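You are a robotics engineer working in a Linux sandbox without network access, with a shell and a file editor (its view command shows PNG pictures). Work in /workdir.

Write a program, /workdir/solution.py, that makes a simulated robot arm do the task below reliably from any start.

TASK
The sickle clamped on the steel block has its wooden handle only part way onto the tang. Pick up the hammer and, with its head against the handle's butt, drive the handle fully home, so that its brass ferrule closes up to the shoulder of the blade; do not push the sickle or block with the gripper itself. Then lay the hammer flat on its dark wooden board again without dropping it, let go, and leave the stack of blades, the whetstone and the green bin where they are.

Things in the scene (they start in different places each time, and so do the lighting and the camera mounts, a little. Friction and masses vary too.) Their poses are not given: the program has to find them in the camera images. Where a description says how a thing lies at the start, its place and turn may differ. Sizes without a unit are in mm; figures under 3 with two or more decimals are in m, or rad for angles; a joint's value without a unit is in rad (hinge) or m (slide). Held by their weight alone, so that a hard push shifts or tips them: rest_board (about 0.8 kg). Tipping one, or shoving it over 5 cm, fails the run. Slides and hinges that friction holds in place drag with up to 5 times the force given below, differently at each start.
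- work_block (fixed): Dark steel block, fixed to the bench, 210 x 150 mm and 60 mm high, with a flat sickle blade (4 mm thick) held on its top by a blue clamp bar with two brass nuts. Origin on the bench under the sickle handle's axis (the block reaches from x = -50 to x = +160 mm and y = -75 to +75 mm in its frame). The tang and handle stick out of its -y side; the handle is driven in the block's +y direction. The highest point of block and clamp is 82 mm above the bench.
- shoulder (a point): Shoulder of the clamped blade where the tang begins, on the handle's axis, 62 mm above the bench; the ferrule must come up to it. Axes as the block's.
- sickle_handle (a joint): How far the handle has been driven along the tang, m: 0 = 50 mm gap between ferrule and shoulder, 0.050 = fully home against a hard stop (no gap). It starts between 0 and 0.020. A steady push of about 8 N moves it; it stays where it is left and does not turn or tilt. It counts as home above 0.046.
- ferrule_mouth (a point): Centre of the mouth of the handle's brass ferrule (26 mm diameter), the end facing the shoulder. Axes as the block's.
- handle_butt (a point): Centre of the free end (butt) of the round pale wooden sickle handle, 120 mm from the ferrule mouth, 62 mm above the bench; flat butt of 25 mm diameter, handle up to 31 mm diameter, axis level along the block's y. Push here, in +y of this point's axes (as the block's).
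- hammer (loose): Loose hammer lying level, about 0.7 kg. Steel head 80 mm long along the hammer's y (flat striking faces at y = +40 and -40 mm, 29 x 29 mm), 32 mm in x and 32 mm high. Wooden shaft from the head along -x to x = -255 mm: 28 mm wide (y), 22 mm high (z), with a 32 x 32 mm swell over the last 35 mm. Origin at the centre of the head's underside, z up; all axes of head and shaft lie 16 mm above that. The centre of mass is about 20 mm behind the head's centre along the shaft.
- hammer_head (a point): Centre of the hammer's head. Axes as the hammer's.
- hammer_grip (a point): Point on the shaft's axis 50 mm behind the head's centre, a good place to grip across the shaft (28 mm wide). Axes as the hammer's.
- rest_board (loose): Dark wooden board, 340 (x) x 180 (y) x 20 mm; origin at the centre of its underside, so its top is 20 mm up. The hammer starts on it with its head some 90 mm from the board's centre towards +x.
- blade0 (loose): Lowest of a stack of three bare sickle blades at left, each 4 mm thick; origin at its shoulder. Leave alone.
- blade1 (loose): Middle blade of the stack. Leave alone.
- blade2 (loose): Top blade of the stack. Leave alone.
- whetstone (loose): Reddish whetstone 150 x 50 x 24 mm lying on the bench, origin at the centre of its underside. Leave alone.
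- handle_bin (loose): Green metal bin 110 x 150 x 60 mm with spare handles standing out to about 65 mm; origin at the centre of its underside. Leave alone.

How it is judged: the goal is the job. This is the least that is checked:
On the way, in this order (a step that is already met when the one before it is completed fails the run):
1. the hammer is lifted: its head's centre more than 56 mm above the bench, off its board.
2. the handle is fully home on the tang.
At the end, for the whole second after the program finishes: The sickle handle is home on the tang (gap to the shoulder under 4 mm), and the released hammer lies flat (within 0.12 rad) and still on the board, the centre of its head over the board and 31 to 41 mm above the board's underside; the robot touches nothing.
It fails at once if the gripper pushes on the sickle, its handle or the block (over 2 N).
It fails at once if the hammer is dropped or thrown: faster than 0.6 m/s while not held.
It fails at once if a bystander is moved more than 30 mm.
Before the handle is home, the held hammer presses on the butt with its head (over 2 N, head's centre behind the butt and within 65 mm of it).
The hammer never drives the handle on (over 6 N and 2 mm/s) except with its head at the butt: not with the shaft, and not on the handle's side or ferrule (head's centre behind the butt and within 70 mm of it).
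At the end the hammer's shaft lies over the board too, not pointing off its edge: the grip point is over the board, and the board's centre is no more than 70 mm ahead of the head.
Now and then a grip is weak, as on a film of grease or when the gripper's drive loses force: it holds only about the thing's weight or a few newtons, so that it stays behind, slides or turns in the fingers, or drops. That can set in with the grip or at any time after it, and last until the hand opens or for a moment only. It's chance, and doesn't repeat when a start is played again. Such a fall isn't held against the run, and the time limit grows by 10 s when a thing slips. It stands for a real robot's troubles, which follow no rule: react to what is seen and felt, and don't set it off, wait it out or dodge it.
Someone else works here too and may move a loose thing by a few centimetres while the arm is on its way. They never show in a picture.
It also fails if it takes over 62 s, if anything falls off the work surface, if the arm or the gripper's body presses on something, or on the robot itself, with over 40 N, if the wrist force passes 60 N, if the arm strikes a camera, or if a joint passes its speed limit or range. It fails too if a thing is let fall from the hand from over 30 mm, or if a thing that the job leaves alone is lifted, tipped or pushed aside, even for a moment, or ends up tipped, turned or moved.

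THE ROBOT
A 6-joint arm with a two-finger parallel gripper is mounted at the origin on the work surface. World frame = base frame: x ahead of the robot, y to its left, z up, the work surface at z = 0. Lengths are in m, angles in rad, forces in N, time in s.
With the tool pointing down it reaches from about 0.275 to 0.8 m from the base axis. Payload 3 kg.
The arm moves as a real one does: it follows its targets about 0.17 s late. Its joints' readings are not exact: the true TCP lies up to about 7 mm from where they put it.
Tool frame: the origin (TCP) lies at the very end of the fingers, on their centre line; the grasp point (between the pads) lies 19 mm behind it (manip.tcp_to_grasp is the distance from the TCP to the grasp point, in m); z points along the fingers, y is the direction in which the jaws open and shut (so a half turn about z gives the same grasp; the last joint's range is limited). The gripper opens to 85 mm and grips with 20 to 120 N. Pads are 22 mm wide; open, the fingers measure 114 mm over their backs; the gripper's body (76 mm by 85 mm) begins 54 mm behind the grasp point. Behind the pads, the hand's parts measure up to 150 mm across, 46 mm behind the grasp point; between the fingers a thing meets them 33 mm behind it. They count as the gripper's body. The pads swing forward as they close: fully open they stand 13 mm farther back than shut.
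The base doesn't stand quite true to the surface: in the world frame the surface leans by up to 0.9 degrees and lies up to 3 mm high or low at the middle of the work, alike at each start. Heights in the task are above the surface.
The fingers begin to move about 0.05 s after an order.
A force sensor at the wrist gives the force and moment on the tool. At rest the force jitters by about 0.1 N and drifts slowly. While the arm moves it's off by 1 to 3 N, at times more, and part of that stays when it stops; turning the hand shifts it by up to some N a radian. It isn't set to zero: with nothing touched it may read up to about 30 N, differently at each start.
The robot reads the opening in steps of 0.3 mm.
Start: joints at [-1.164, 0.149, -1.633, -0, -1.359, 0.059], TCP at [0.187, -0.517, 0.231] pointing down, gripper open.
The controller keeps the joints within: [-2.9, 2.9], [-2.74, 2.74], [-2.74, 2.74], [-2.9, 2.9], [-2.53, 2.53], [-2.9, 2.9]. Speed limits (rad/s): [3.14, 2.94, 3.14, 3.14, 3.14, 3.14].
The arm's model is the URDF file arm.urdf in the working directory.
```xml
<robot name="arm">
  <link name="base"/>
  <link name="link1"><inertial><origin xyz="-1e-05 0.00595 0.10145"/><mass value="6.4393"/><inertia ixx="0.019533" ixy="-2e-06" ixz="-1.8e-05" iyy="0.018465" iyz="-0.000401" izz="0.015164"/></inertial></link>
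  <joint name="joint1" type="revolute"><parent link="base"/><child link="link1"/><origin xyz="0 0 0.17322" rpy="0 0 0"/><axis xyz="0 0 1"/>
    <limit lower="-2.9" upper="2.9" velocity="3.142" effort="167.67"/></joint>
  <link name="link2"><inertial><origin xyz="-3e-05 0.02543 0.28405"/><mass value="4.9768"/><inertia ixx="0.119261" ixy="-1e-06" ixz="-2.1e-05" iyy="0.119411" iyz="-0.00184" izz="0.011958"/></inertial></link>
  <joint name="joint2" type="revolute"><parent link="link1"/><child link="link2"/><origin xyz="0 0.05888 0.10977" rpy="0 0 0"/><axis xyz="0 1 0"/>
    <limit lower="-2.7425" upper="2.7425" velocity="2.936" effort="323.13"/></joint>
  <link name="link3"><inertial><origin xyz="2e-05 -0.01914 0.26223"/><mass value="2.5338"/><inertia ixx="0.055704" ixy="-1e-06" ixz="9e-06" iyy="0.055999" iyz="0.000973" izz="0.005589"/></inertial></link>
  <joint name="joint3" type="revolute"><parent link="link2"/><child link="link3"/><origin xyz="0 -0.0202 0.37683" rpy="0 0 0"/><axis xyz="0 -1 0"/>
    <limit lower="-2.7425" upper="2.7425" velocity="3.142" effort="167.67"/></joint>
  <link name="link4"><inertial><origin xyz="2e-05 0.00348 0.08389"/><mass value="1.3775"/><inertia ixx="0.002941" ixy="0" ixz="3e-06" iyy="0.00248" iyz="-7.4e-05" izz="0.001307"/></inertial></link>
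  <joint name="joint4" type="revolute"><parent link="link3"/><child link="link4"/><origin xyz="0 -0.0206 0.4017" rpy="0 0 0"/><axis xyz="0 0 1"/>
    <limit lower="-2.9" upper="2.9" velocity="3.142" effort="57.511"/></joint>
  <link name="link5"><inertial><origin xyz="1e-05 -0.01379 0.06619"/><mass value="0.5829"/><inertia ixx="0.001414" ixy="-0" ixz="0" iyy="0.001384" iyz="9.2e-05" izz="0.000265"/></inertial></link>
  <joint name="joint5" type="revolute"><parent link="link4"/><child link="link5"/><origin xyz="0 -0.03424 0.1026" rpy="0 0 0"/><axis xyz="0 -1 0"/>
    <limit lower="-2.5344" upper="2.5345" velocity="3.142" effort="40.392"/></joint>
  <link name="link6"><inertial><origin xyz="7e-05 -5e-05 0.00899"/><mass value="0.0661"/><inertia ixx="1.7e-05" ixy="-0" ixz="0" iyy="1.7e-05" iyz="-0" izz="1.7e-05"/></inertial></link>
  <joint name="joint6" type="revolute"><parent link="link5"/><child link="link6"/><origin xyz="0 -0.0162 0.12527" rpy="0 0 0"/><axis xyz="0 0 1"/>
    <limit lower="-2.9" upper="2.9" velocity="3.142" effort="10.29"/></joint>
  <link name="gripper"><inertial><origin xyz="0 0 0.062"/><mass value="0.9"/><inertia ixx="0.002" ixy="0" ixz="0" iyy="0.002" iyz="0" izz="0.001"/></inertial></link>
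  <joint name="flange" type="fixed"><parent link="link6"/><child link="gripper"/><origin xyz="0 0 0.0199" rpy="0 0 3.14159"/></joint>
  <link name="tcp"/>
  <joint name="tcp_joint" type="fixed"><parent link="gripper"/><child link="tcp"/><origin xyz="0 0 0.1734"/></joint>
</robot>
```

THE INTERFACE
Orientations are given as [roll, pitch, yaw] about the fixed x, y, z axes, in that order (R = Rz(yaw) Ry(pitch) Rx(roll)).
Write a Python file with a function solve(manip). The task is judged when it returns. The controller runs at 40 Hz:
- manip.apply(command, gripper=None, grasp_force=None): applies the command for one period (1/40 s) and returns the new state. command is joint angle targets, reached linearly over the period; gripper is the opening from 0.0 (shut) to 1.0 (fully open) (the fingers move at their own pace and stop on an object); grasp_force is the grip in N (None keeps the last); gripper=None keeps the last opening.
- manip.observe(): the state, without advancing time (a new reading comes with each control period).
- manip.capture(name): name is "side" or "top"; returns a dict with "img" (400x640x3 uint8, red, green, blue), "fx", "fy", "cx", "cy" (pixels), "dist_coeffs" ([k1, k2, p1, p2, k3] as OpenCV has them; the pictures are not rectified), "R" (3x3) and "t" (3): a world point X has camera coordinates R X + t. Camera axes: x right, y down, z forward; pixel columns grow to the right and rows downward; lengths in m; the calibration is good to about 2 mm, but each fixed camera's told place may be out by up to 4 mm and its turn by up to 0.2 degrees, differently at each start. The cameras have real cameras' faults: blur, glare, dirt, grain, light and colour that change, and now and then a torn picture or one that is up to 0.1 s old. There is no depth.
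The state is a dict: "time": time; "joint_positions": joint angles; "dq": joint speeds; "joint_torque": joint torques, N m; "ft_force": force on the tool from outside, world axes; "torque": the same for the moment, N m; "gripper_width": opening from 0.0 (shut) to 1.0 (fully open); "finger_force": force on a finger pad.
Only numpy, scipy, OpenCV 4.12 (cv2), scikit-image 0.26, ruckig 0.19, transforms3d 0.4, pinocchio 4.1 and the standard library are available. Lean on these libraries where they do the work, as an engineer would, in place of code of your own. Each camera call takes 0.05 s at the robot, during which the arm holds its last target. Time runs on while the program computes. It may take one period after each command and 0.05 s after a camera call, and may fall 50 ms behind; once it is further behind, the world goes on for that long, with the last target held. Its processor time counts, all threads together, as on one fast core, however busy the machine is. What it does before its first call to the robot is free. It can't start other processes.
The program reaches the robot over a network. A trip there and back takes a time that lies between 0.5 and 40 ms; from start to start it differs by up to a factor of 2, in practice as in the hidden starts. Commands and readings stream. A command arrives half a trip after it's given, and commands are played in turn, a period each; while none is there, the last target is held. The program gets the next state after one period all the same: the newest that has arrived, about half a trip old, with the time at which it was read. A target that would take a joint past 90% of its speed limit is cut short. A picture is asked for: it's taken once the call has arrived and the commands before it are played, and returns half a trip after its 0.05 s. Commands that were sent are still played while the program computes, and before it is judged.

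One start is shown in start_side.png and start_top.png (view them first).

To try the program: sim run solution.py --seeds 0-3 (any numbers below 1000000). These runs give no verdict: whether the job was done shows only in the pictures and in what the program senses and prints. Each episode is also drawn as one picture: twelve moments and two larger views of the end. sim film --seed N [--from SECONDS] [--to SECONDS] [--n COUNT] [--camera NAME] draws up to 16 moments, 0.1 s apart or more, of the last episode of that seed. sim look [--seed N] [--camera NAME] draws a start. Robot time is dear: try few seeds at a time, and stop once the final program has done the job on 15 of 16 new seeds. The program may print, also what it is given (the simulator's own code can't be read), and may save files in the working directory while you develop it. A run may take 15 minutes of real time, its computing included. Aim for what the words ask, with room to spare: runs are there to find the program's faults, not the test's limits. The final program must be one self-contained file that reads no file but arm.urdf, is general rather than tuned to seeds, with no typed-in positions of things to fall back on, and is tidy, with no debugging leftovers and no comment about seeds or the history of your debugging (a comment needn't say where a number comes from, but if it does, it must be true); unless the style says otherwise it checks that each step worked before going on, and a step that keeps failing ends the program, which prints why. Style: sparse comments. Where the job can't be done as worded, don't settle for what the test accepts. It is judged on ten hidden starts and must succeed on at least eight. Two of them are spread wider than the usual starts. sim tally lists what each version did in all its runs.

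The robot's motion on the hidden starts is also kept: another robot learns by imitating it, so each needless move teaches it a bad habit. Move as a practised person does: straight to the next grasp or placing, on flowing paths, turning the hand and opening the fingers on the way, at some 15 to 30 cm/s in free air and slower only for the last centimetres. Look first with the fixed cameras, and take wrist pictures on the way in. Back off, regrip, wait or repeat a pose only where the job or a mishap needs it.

View /workdir/start_side.png

View /workdir/start_top.png

```bash
cd /workdir; ls -la; sim --help; sim run --help; sim look --help; sim film --help; nproc; python --version
```

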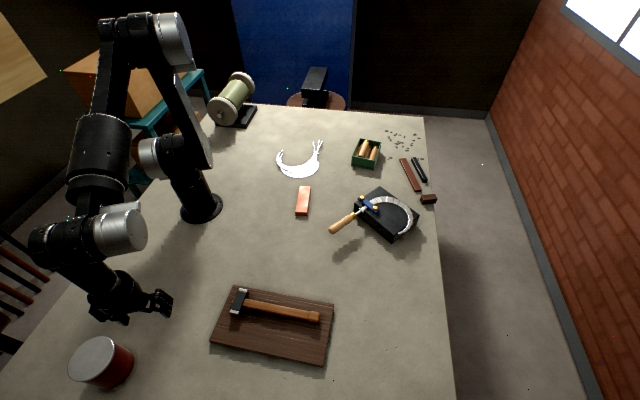

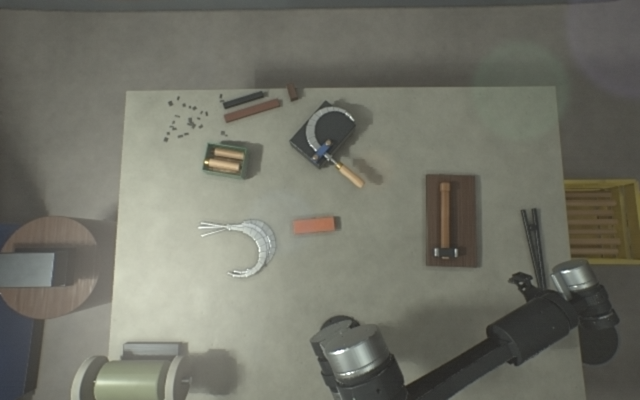

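```text
total 588
drwxr-xr-x  3 agent agent   4096 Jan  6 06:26 .
drwxr-xr-x 23 root  root    4096 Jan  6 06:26 ..
-rw-r--r--  1 agent agent   3056 Jan  1  1970 arm.urdf
drwxr-xr-x  2 agent agent   4096 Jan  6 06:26 pics
-rw-r--r--  1 agent agent 337221 Jan  1  1970 start_side.png
-rw-r--r--  1 agent agent 245140 Jan  1  1970 start_top.png
usage: sim [-h] {run,look,film,tally} ...

positional arguments:
  {run,look,film,tally}

options:
  -h, --help            show this help message and exit
usage: sim run [-h] [--seeds SEEDS] [--film] program

positional arguments:
  program

options:
  -h, --help     show this help message and exit
  --seeds SEEDS
  --film
usage: sim look [-h] [--seed SEED] [--camera CAMERA]

options:
  -h, --help       show this help message and exit
  --seed SEED
  --camera CAMERA
usage: sim film [-h] [--seed SEED] [--from START] [--to STOP] [--n N]
                [--camera CAMERA]

options:
  -h, --help       show this help message and exit
  --seed SEED
  --from START
  --to STOP
  --n N
  --camera CAMERA
4
Python 3.13.15
```

```bash
cd /workdir; for s in 1 2 3; do sim look --seed $s; done; sim look --seed 4 --camera top; ls -la pics; cat arm.urdf | head -5; sim tally
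```

```text
picture: /workdir/pics/look_1.png
picture: /workdir/pics/look_2.png
picture: /workdir/pics/look_3.png
picture: /workdir/pics/look_4.png
total 1080
drwxr-xr-x 2 agent agent   4096 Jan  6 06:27 .
drwxr-xr-x 3 agent agent   4096 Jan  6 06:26 ..
-rw-r--r-- 1 agent agent 286522 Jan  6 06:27 look_1.png
-rw-r--r-- 1 agent agent 299574 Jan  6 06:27 look_2.png
-rw-r--r-- 1 agent agent 259588 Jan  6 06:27 look_3.png
-rw-r--r-- 1 agent agent 244550 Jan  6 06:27 look_4.png
<robot name="arm">
  <link name="base"/>
  <link name="link1"><inertial><origin xyz="-1e-05 0.00595 0.10145"/><mass value="6.4393"/><inertia ixx="0.019533" ixy="-2e-06" ixz="-1.8e-05" iyy="0.018465" iyz="-0.000401" izz="0.015164"/></inertial></link>
  <joint name="joint1" type="revolute"><parent link="base"/><child link="link1"/><origin xyz="0 0 0.17322" rpy="0 0 0"/><axis xyz="0 0 1"/>
    <limit lower="-2.9" upper="2.9" velocity="3.142" effort="167.67"/></joint>
no runs yet
```

View /workdir/pics/look_1.png

View /workdir/pics/look_2.png

View /workdir/pics/look_3.png

View /workdir/pics/look_4.png

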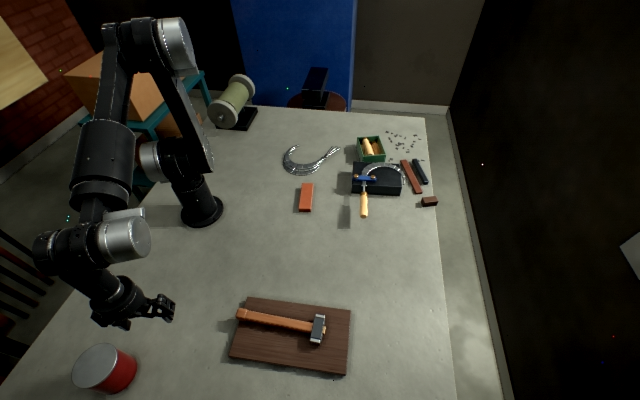

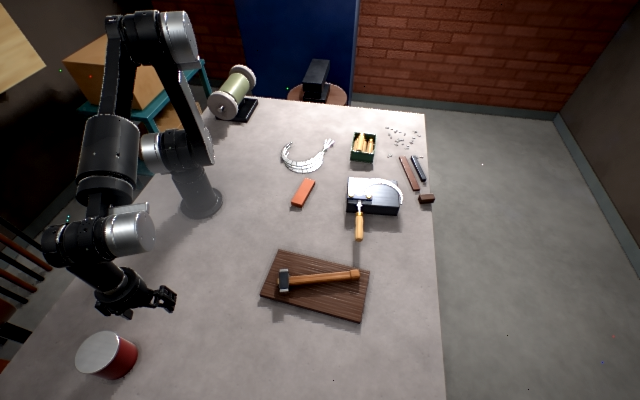

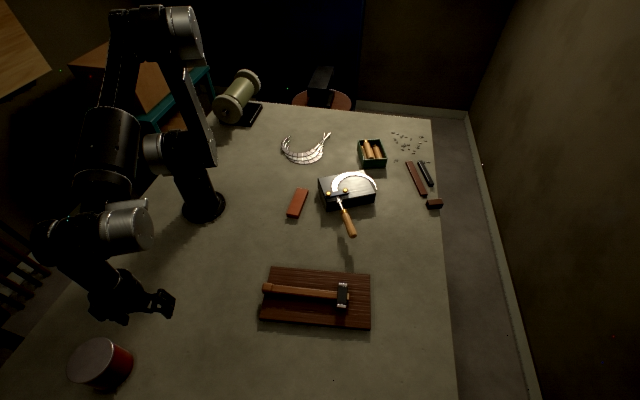

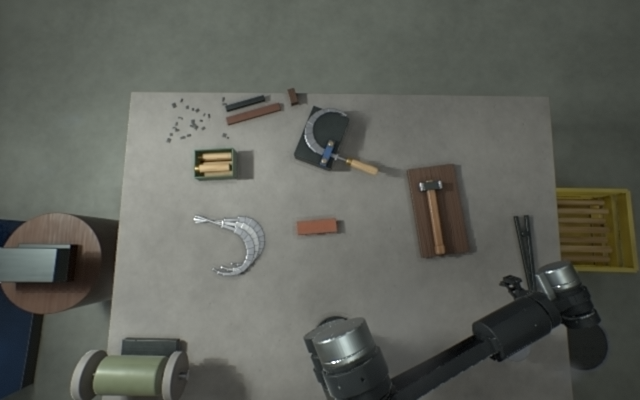

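```bash
cd /workdir; mkdir -p data; cat > grab.py <<'E'
import pickle, os, numpy as np
def solve(manip):
    s=manip.observe()
    d={'state':s}
    for n in ('top','side'):
        d[n]=[manip.capture(n) for _ in range(2)]
    k=len(os.listdir('data'))
    pickle.dump(d,open(f'data/g{k:02d}.pkl','wb'))
    if k==0:
        print(s, manip.tcp_to_grasp,[a for a in dir(manip) if a[0]!='_'])
        for n in ('top','side'): print({a:b for a,b in d[n][0].items() if a!='img'})
    print(k, manip.observe()['time'])
E
time sim run grab.py --seeds 0-0; ls data pics
```

```text
seed 0: ran (1.51 s)
  peaks (forces smoothed over 0.04 s; joint_speed as a share of its limit): {'wrist_N': 0.04, 'joint_speed': 0.0}
  printed:
    {'time': 0.0, 'joint_positions': array([-1.16409189e+00,  1.49607497e-01, -1.63354028e+00,  8.15916023e-05,
           -1.35949991e+00,  5.88955886e-02]), 'dq': array([ 0.0007423 , -0.00038961, -0.00143108, -0.00034441, -0.00028214,
            0.00018428]), 'joint_torque': array([-2.34294875e-01, -2.54015864e+01,  2.01373178e+01, -7.04525899e-01,
           -3.26726367e-03,  1.84881097e-03]), 'ft_force': array([  6.96990613,  13.61675106, -22.82212898]), 'torque': array([ 0.44426952, -0.0173189 ,  0.12618435]), 'finger_force': 0.0, 'gripper_width': 0.9991803278688525} 0.0187 ['IKError', 'apply', 'capture', 'observe', 'tcp_to_grasp']
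    {'fx': 355.35555555555555, 'fy': 355.35555555555555, 'cx': 319.5, 'cy': 199.5, 'dist_coeffs': array([-0.05,  0.06,  0.  ,  0.  ,  0.  ]), 'R': array([[-0.00590163, -0.99996771, -0.00545369],
           [-0.99195366,  0.00654387, -0.12643227],
           [ 0.12646388,  0.00466365, -0.99196025]]), 't': array([0.05082521, 0.50748759, 1.27404521])}
    {'fx': 290.20000000000005, 'fy': 290.20000000000005, 'cx': 323.4, 'cy': 203.0, 'dist_coeffs': array([0., 0., 0., 0., 0.]), 'R': array([[ 0.98260337,  0.18514096,  0.01460987],
           [ 0.1468188 , -0.72621742, -0.67160443],
           [-0.11373155,  0.66206577, -0.74076585]]), 't': array([-0.50717059,  0.00509128,  1.20862787])}
    0 0.2083
1 run
data:
g00.pkl

pics:
look_1.png
look_2.png
look_3.png
look_4.png

real	0m8.685s
user	0m0.061s
sys	0m0.033s
```

```bash
cd /workdir; time sim run grab.py --seeds 1-23 | grep -v peaks | tr '\n' ' '; ls data; sim tally
```

```text
seed 1: ran (1.51 s)   printed:     3 0.2083 seed 2: ran (1.51 s)   printed:     4 0.2083 seed 3: ran (1.51 s)   printed:     2 0.2083 seed 4: ran (1.51 s)   printed:     1 0.2083 seed 5: ran (1.51 s)   printed:     6 0.2083 seed 6: ran (1.51 s)   printed:     5 0.2083 seed 7: ran (1.51 s)   printed:     7 0.2083 seed 8: ran (1.51 s)   printed:     8 0.2083 seed 9: ran (1.51 s)   printed:     9 0.2083 seed 10: ran (1.52 s)   printed:     10 0.2167 seed 11: ran (1.52 s)   printed:     12 0.2167 seed 12: ran (1.51 s)   printed:     11 0.2083 seed 13: ran (1.51 s)   printed:     13 0.2083 seed 14: ran (1.51 s)   printed:     14 0.2083 seed 15: ran (1.51 s)   printed:     15 0.2083 seed 16: ran (1.51 s)   printed:     16 0.2083 seed 17: ran (1.51 s)   printed:     17 0.2083 seed 18: ran (1.51 s)   printed:     18 0.2083 seed 19: ran (1.51 s)   printed:     19 0.2083 seed 20: ran (1.51 s)   printed:     20 0.2083 seed 21: ran (1.51 s)   printed:     21 0.2083 seed 22: ran (1.51 s)   printed:     22 0.2083 seed 23: ran (1.51 s)   printed:     23 0.2083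 23 run g00.pkl
g01.pkl
g02.pkl
g03.pkl
g04.pkl
g05.pkl
g06.pkl
g07.pkl
g08.pkl
g09.pkl
g10.pkl
g11.pkl
g12.pkl
g13.pkl
g14.pkl
g15.pkl
g16.pkl
g17.pkl
g18.pkl
g19.pkl
g20.pkl
g21.pkl
g22.pkl
g23.pkl
version 1, grab.py: 24 runs, on seeds 0-23; peak wrist force 0 N, highest fall 0 mm, largest shift of a thing to be left alone 0 mm
The program as it stands hasn't run.

real	1m9.817s
user	0m0.086s
sys	0m0.009s
```

```bash
cd /workdir; cat > util.py <<'E'
import pickle, numpy as np, cv2
def load(k): return pickle.load(open(f'data/g{k:02d}.pkl','rb'))
def proj(c,X):
    X=np.asarray(X,float); P=X@c['R'].T+c['t']; x=P[...,:2]/P[...,2:]; r2=(x**2).sum(-1,keepdims=True)
    k=c['dist_coeffs']; x=x*(1+k[0]*r2+k[1]*r2**2+k[4]*r2**3)
    return x*[c['fx'],c['fy']]+[c['cx'],c['cy']]
def ortho(c,z,x0=.15,x1=.95,y0=-.7,y1=.45,res=.002):
    xs=np.arange(x1,x0,-res); ys=np.arange(y1,y0,-res)
    X,Y=np.meshgrid(xs,ys,indexing='ij'); uv=proj(c,np.stack([X,Y,0*X+z],-1)).astype(np.float32)
    return cv2.remap(c['img'],uv[...,0],uv[...,1],cv2.INTER_CUBIC)
def save(n,im): cv2.imwrite(n,im[...,::-1])
def grid(ims,n):
    while len(ims)%n: ims=ims+[ims[0]*0]
    return np.vstack([np.hstack(ims[i:i+n]) for i in range(0,len(ims),n)])
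E
python -c "
from util import *
for nm in ('top','side'):
  for j in (0,1):
    save(f'm_{nm}{j}.png',grid([ortho(load(k)[nm][0],.05,res=.0022) for k in range(12*j,12*j+12)],3))
for k in range(24):
  d=load(k); print([np.round(-d[n][0]['R'].T@d[n][0]['t'],3) for n in ('top','side')])
"
```

View /workdir/m_top0.png

View /workdir/m_top1.png

View /workdir/m_side0.png

```text
[array([0.343, 0.042, 1.328]), array([ 0.635, -0.703,  0.906])]
[array([0.329, 0.039, 1.353]), array([ 0.649, -0.716,  0.936])]
[array([0.35 , 0.052, 1.355]), array([ 0.615, -0.681,  0.906])]
[array([0.327, 0.051, 1.352]), array([ 0.634, -0.688,  0.921])]
[array([0.336, 0.068, 1.356]), array([ 0.63 , -0.686,  0.943])]
[array([0.365, 0.036, 1.343]), array([ 0.636, -0.703,  0.918])]
[array([0.337, 0.063, 1.342]), array([ 0.618, -0.69 ,  0.924])]
[array([0.326, 0.043, 1.334]), array([ 0.618, -0.707,  0.925])]
[array([0.357, 0.061, 1.346]), array([ 0.649, -0.699,  0.944])]
[array([0.335, 0.05 , 1.355]), array([ 0.648, -0.687,  0.93 ])]
[array([0.363, 0.045, 1.36 ]), array([ 0.65 , -0.684,  0.943])]
[array([0.346, 0.06 , 1.343]), array([ 0.619, -0.687,  0.938])]
[array([0.334, 0.044, 1.361]), array([ 0.641, -0.705,  0.947])]
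[array([0.361, 0.048, 1.356]), array([ 0.623, -0.697,  0.935])]
[array([0.358, 0.05 , 1.347]), array([ 0.626, -0.706,  0.924])]
[array([0.333, 0.056, 1.355]), array([ 0.63 , -0.692,  0.936])]
[array([0.337, 0.03 , 1.351]), array([ 0.652, -0.713,  0.909])]
[array([0.366, 0.063, 1.341]), array([ 0.632, -0.711,  0.908])]
[array([0.346, 0.035, 1.353]), array([ 0.624, -0.693,  0.939])]
[array([0.358, 0.043, 1.352]), array([ 0.634, -0.702,  0.927])]
[array([0.359, 0.069, 1.355]), array([ 0.623, -0.713,  0.916])]
[array([0.358, 0.068, 1.339]), array([ 0.628, -0.689,  0.924])]
[array([0.332, 0.041, 1.327]), array([ 0.632, -0.701,  0.926])]
[array([0.349, 0.056, 1.362]), array([ 0.62 , -0.706,  0.935])]
```

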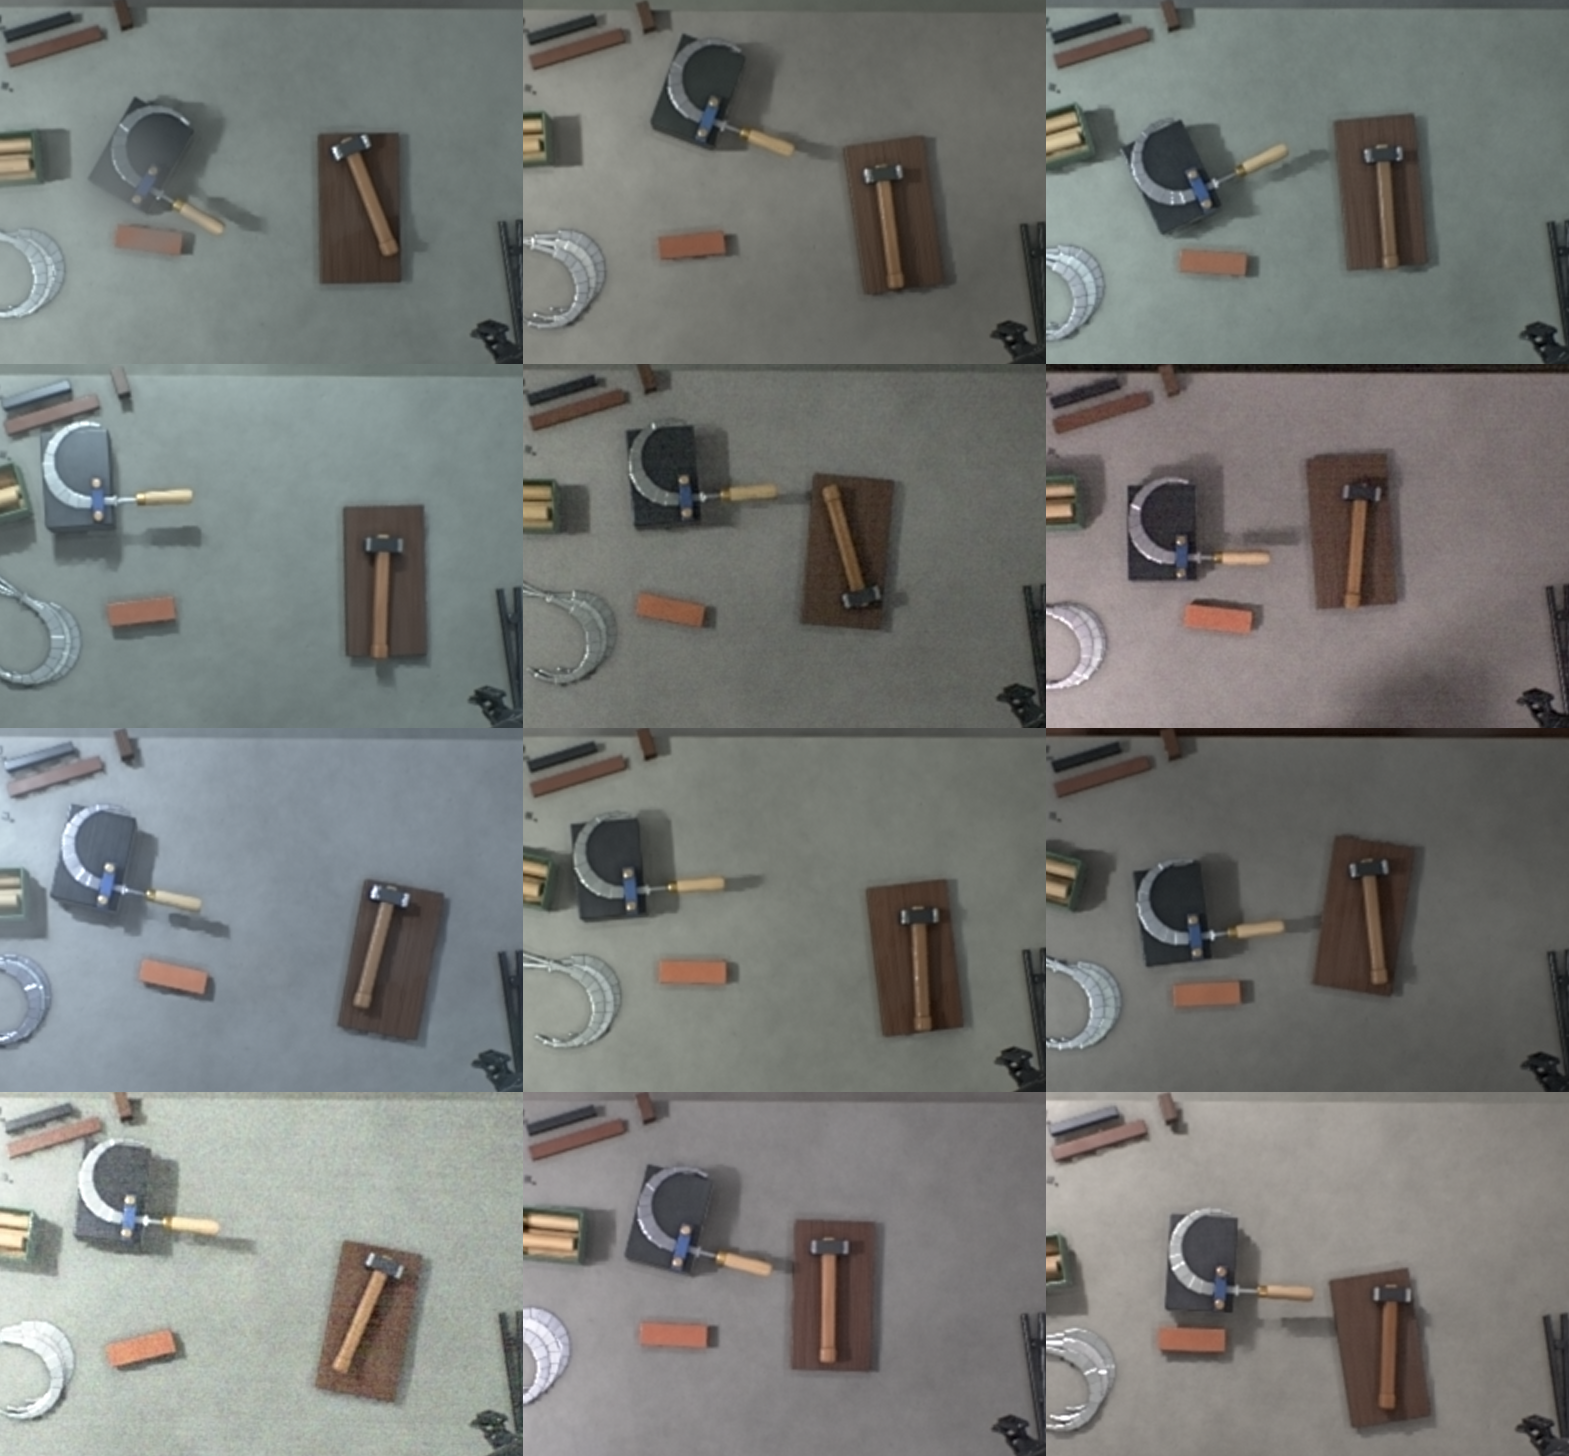

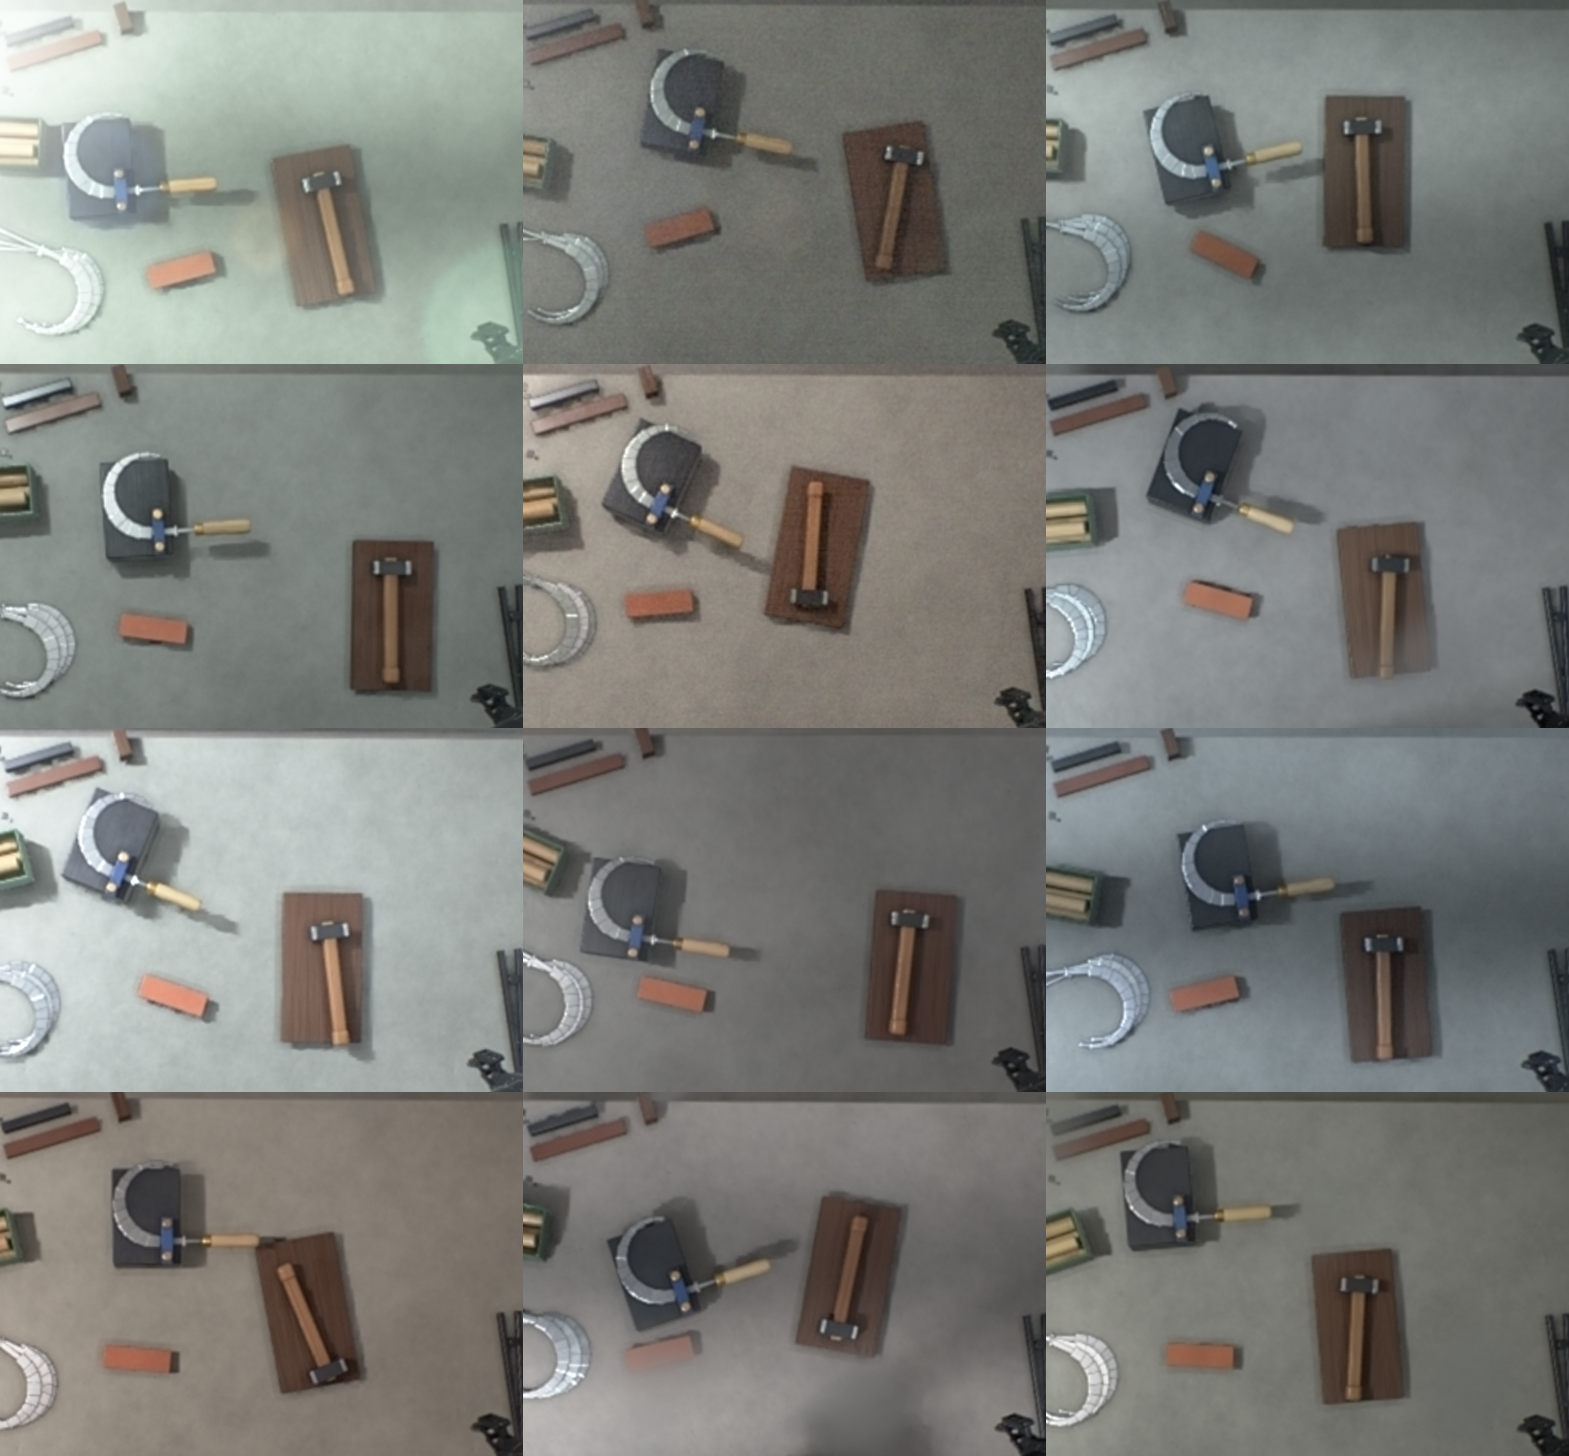

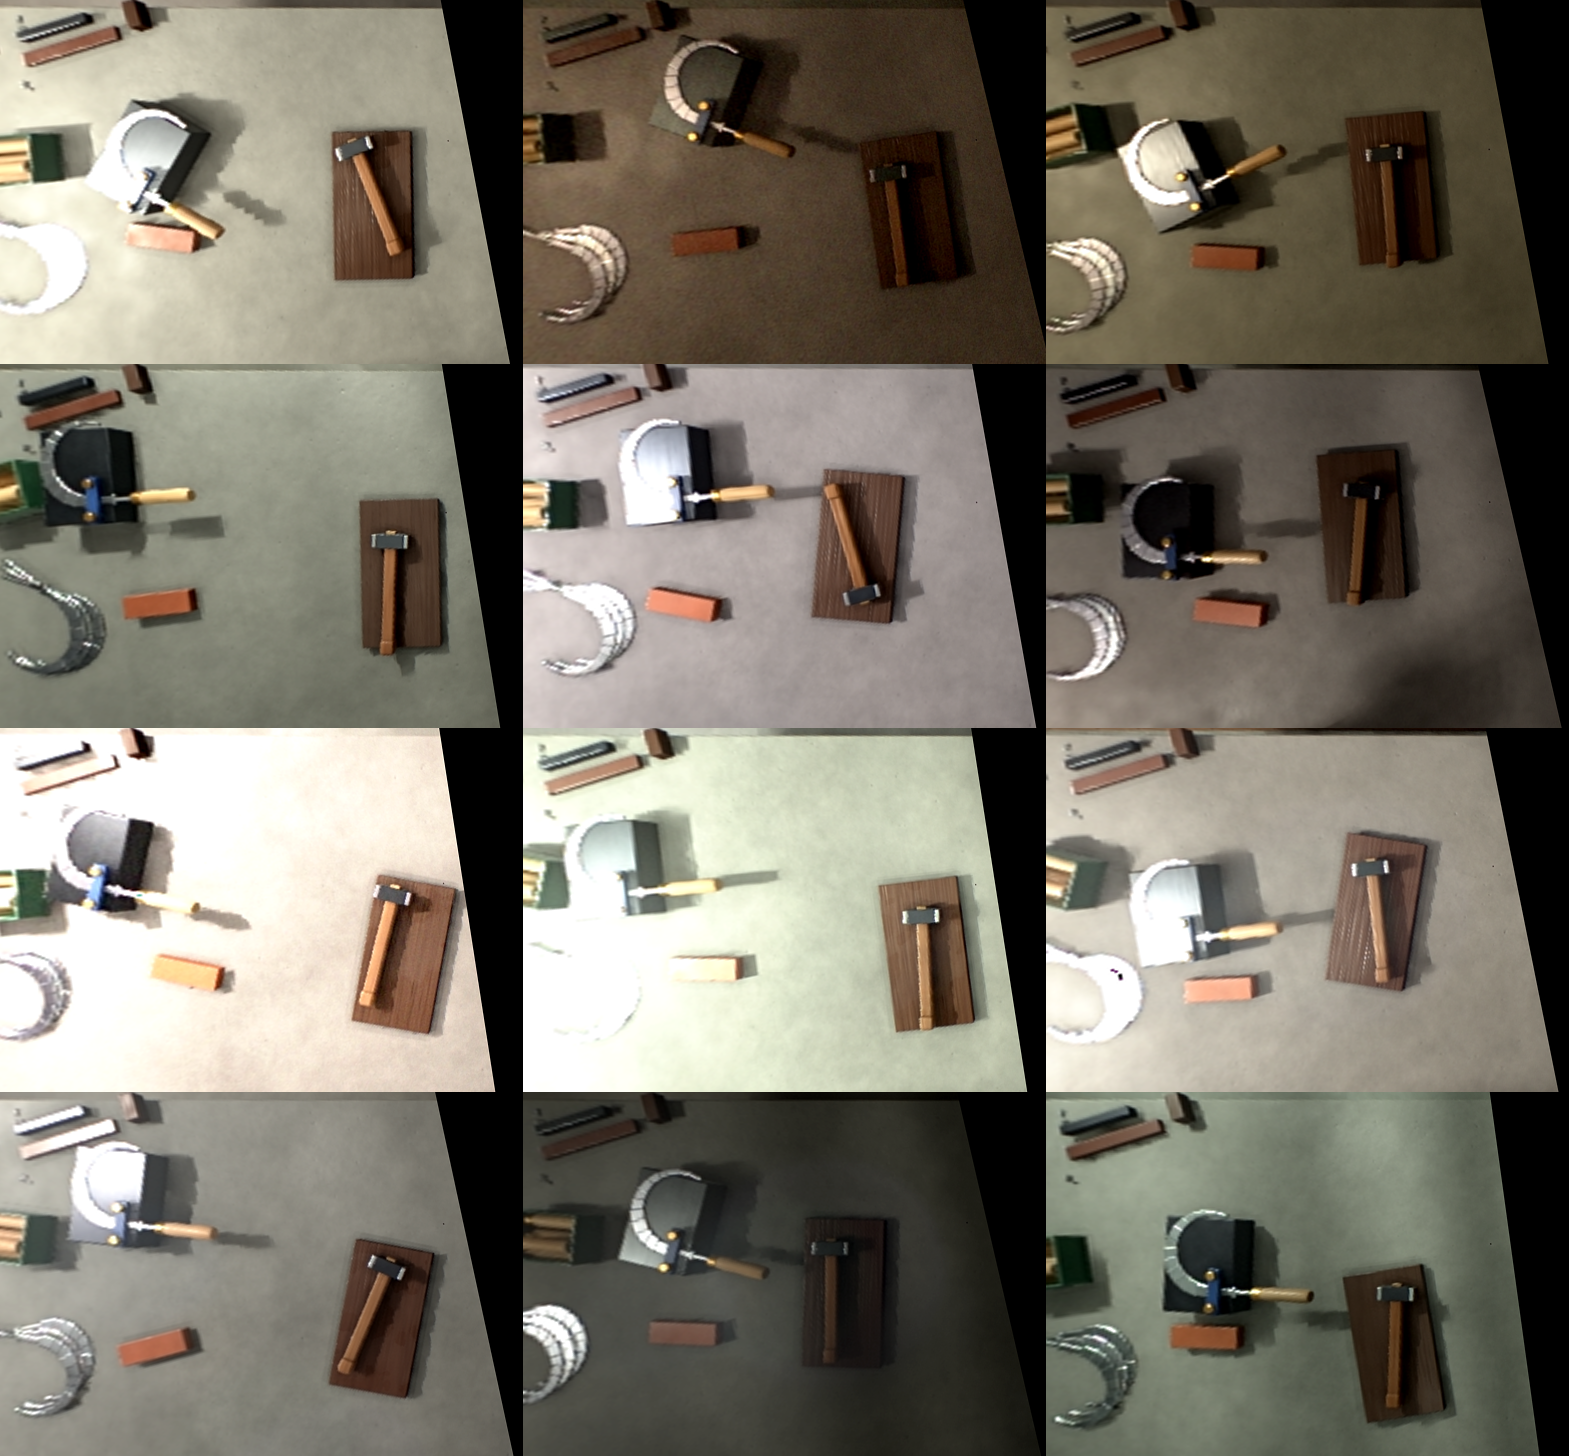

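```bash
cd /workdir; python -c "
from util import *
a=[]
for nm in ('top','side'):
  d=load(3)[nm][0]
  a+=[ortho(d,.064,.56,.86,-.05,.39,.00055),ortho(d,.047,.3,.6,-.62,-.18,.00055)]
a=[x[:540,:795] for x in a]
save('z.png',grid(a,2))
"
```

View /workdir/z.png

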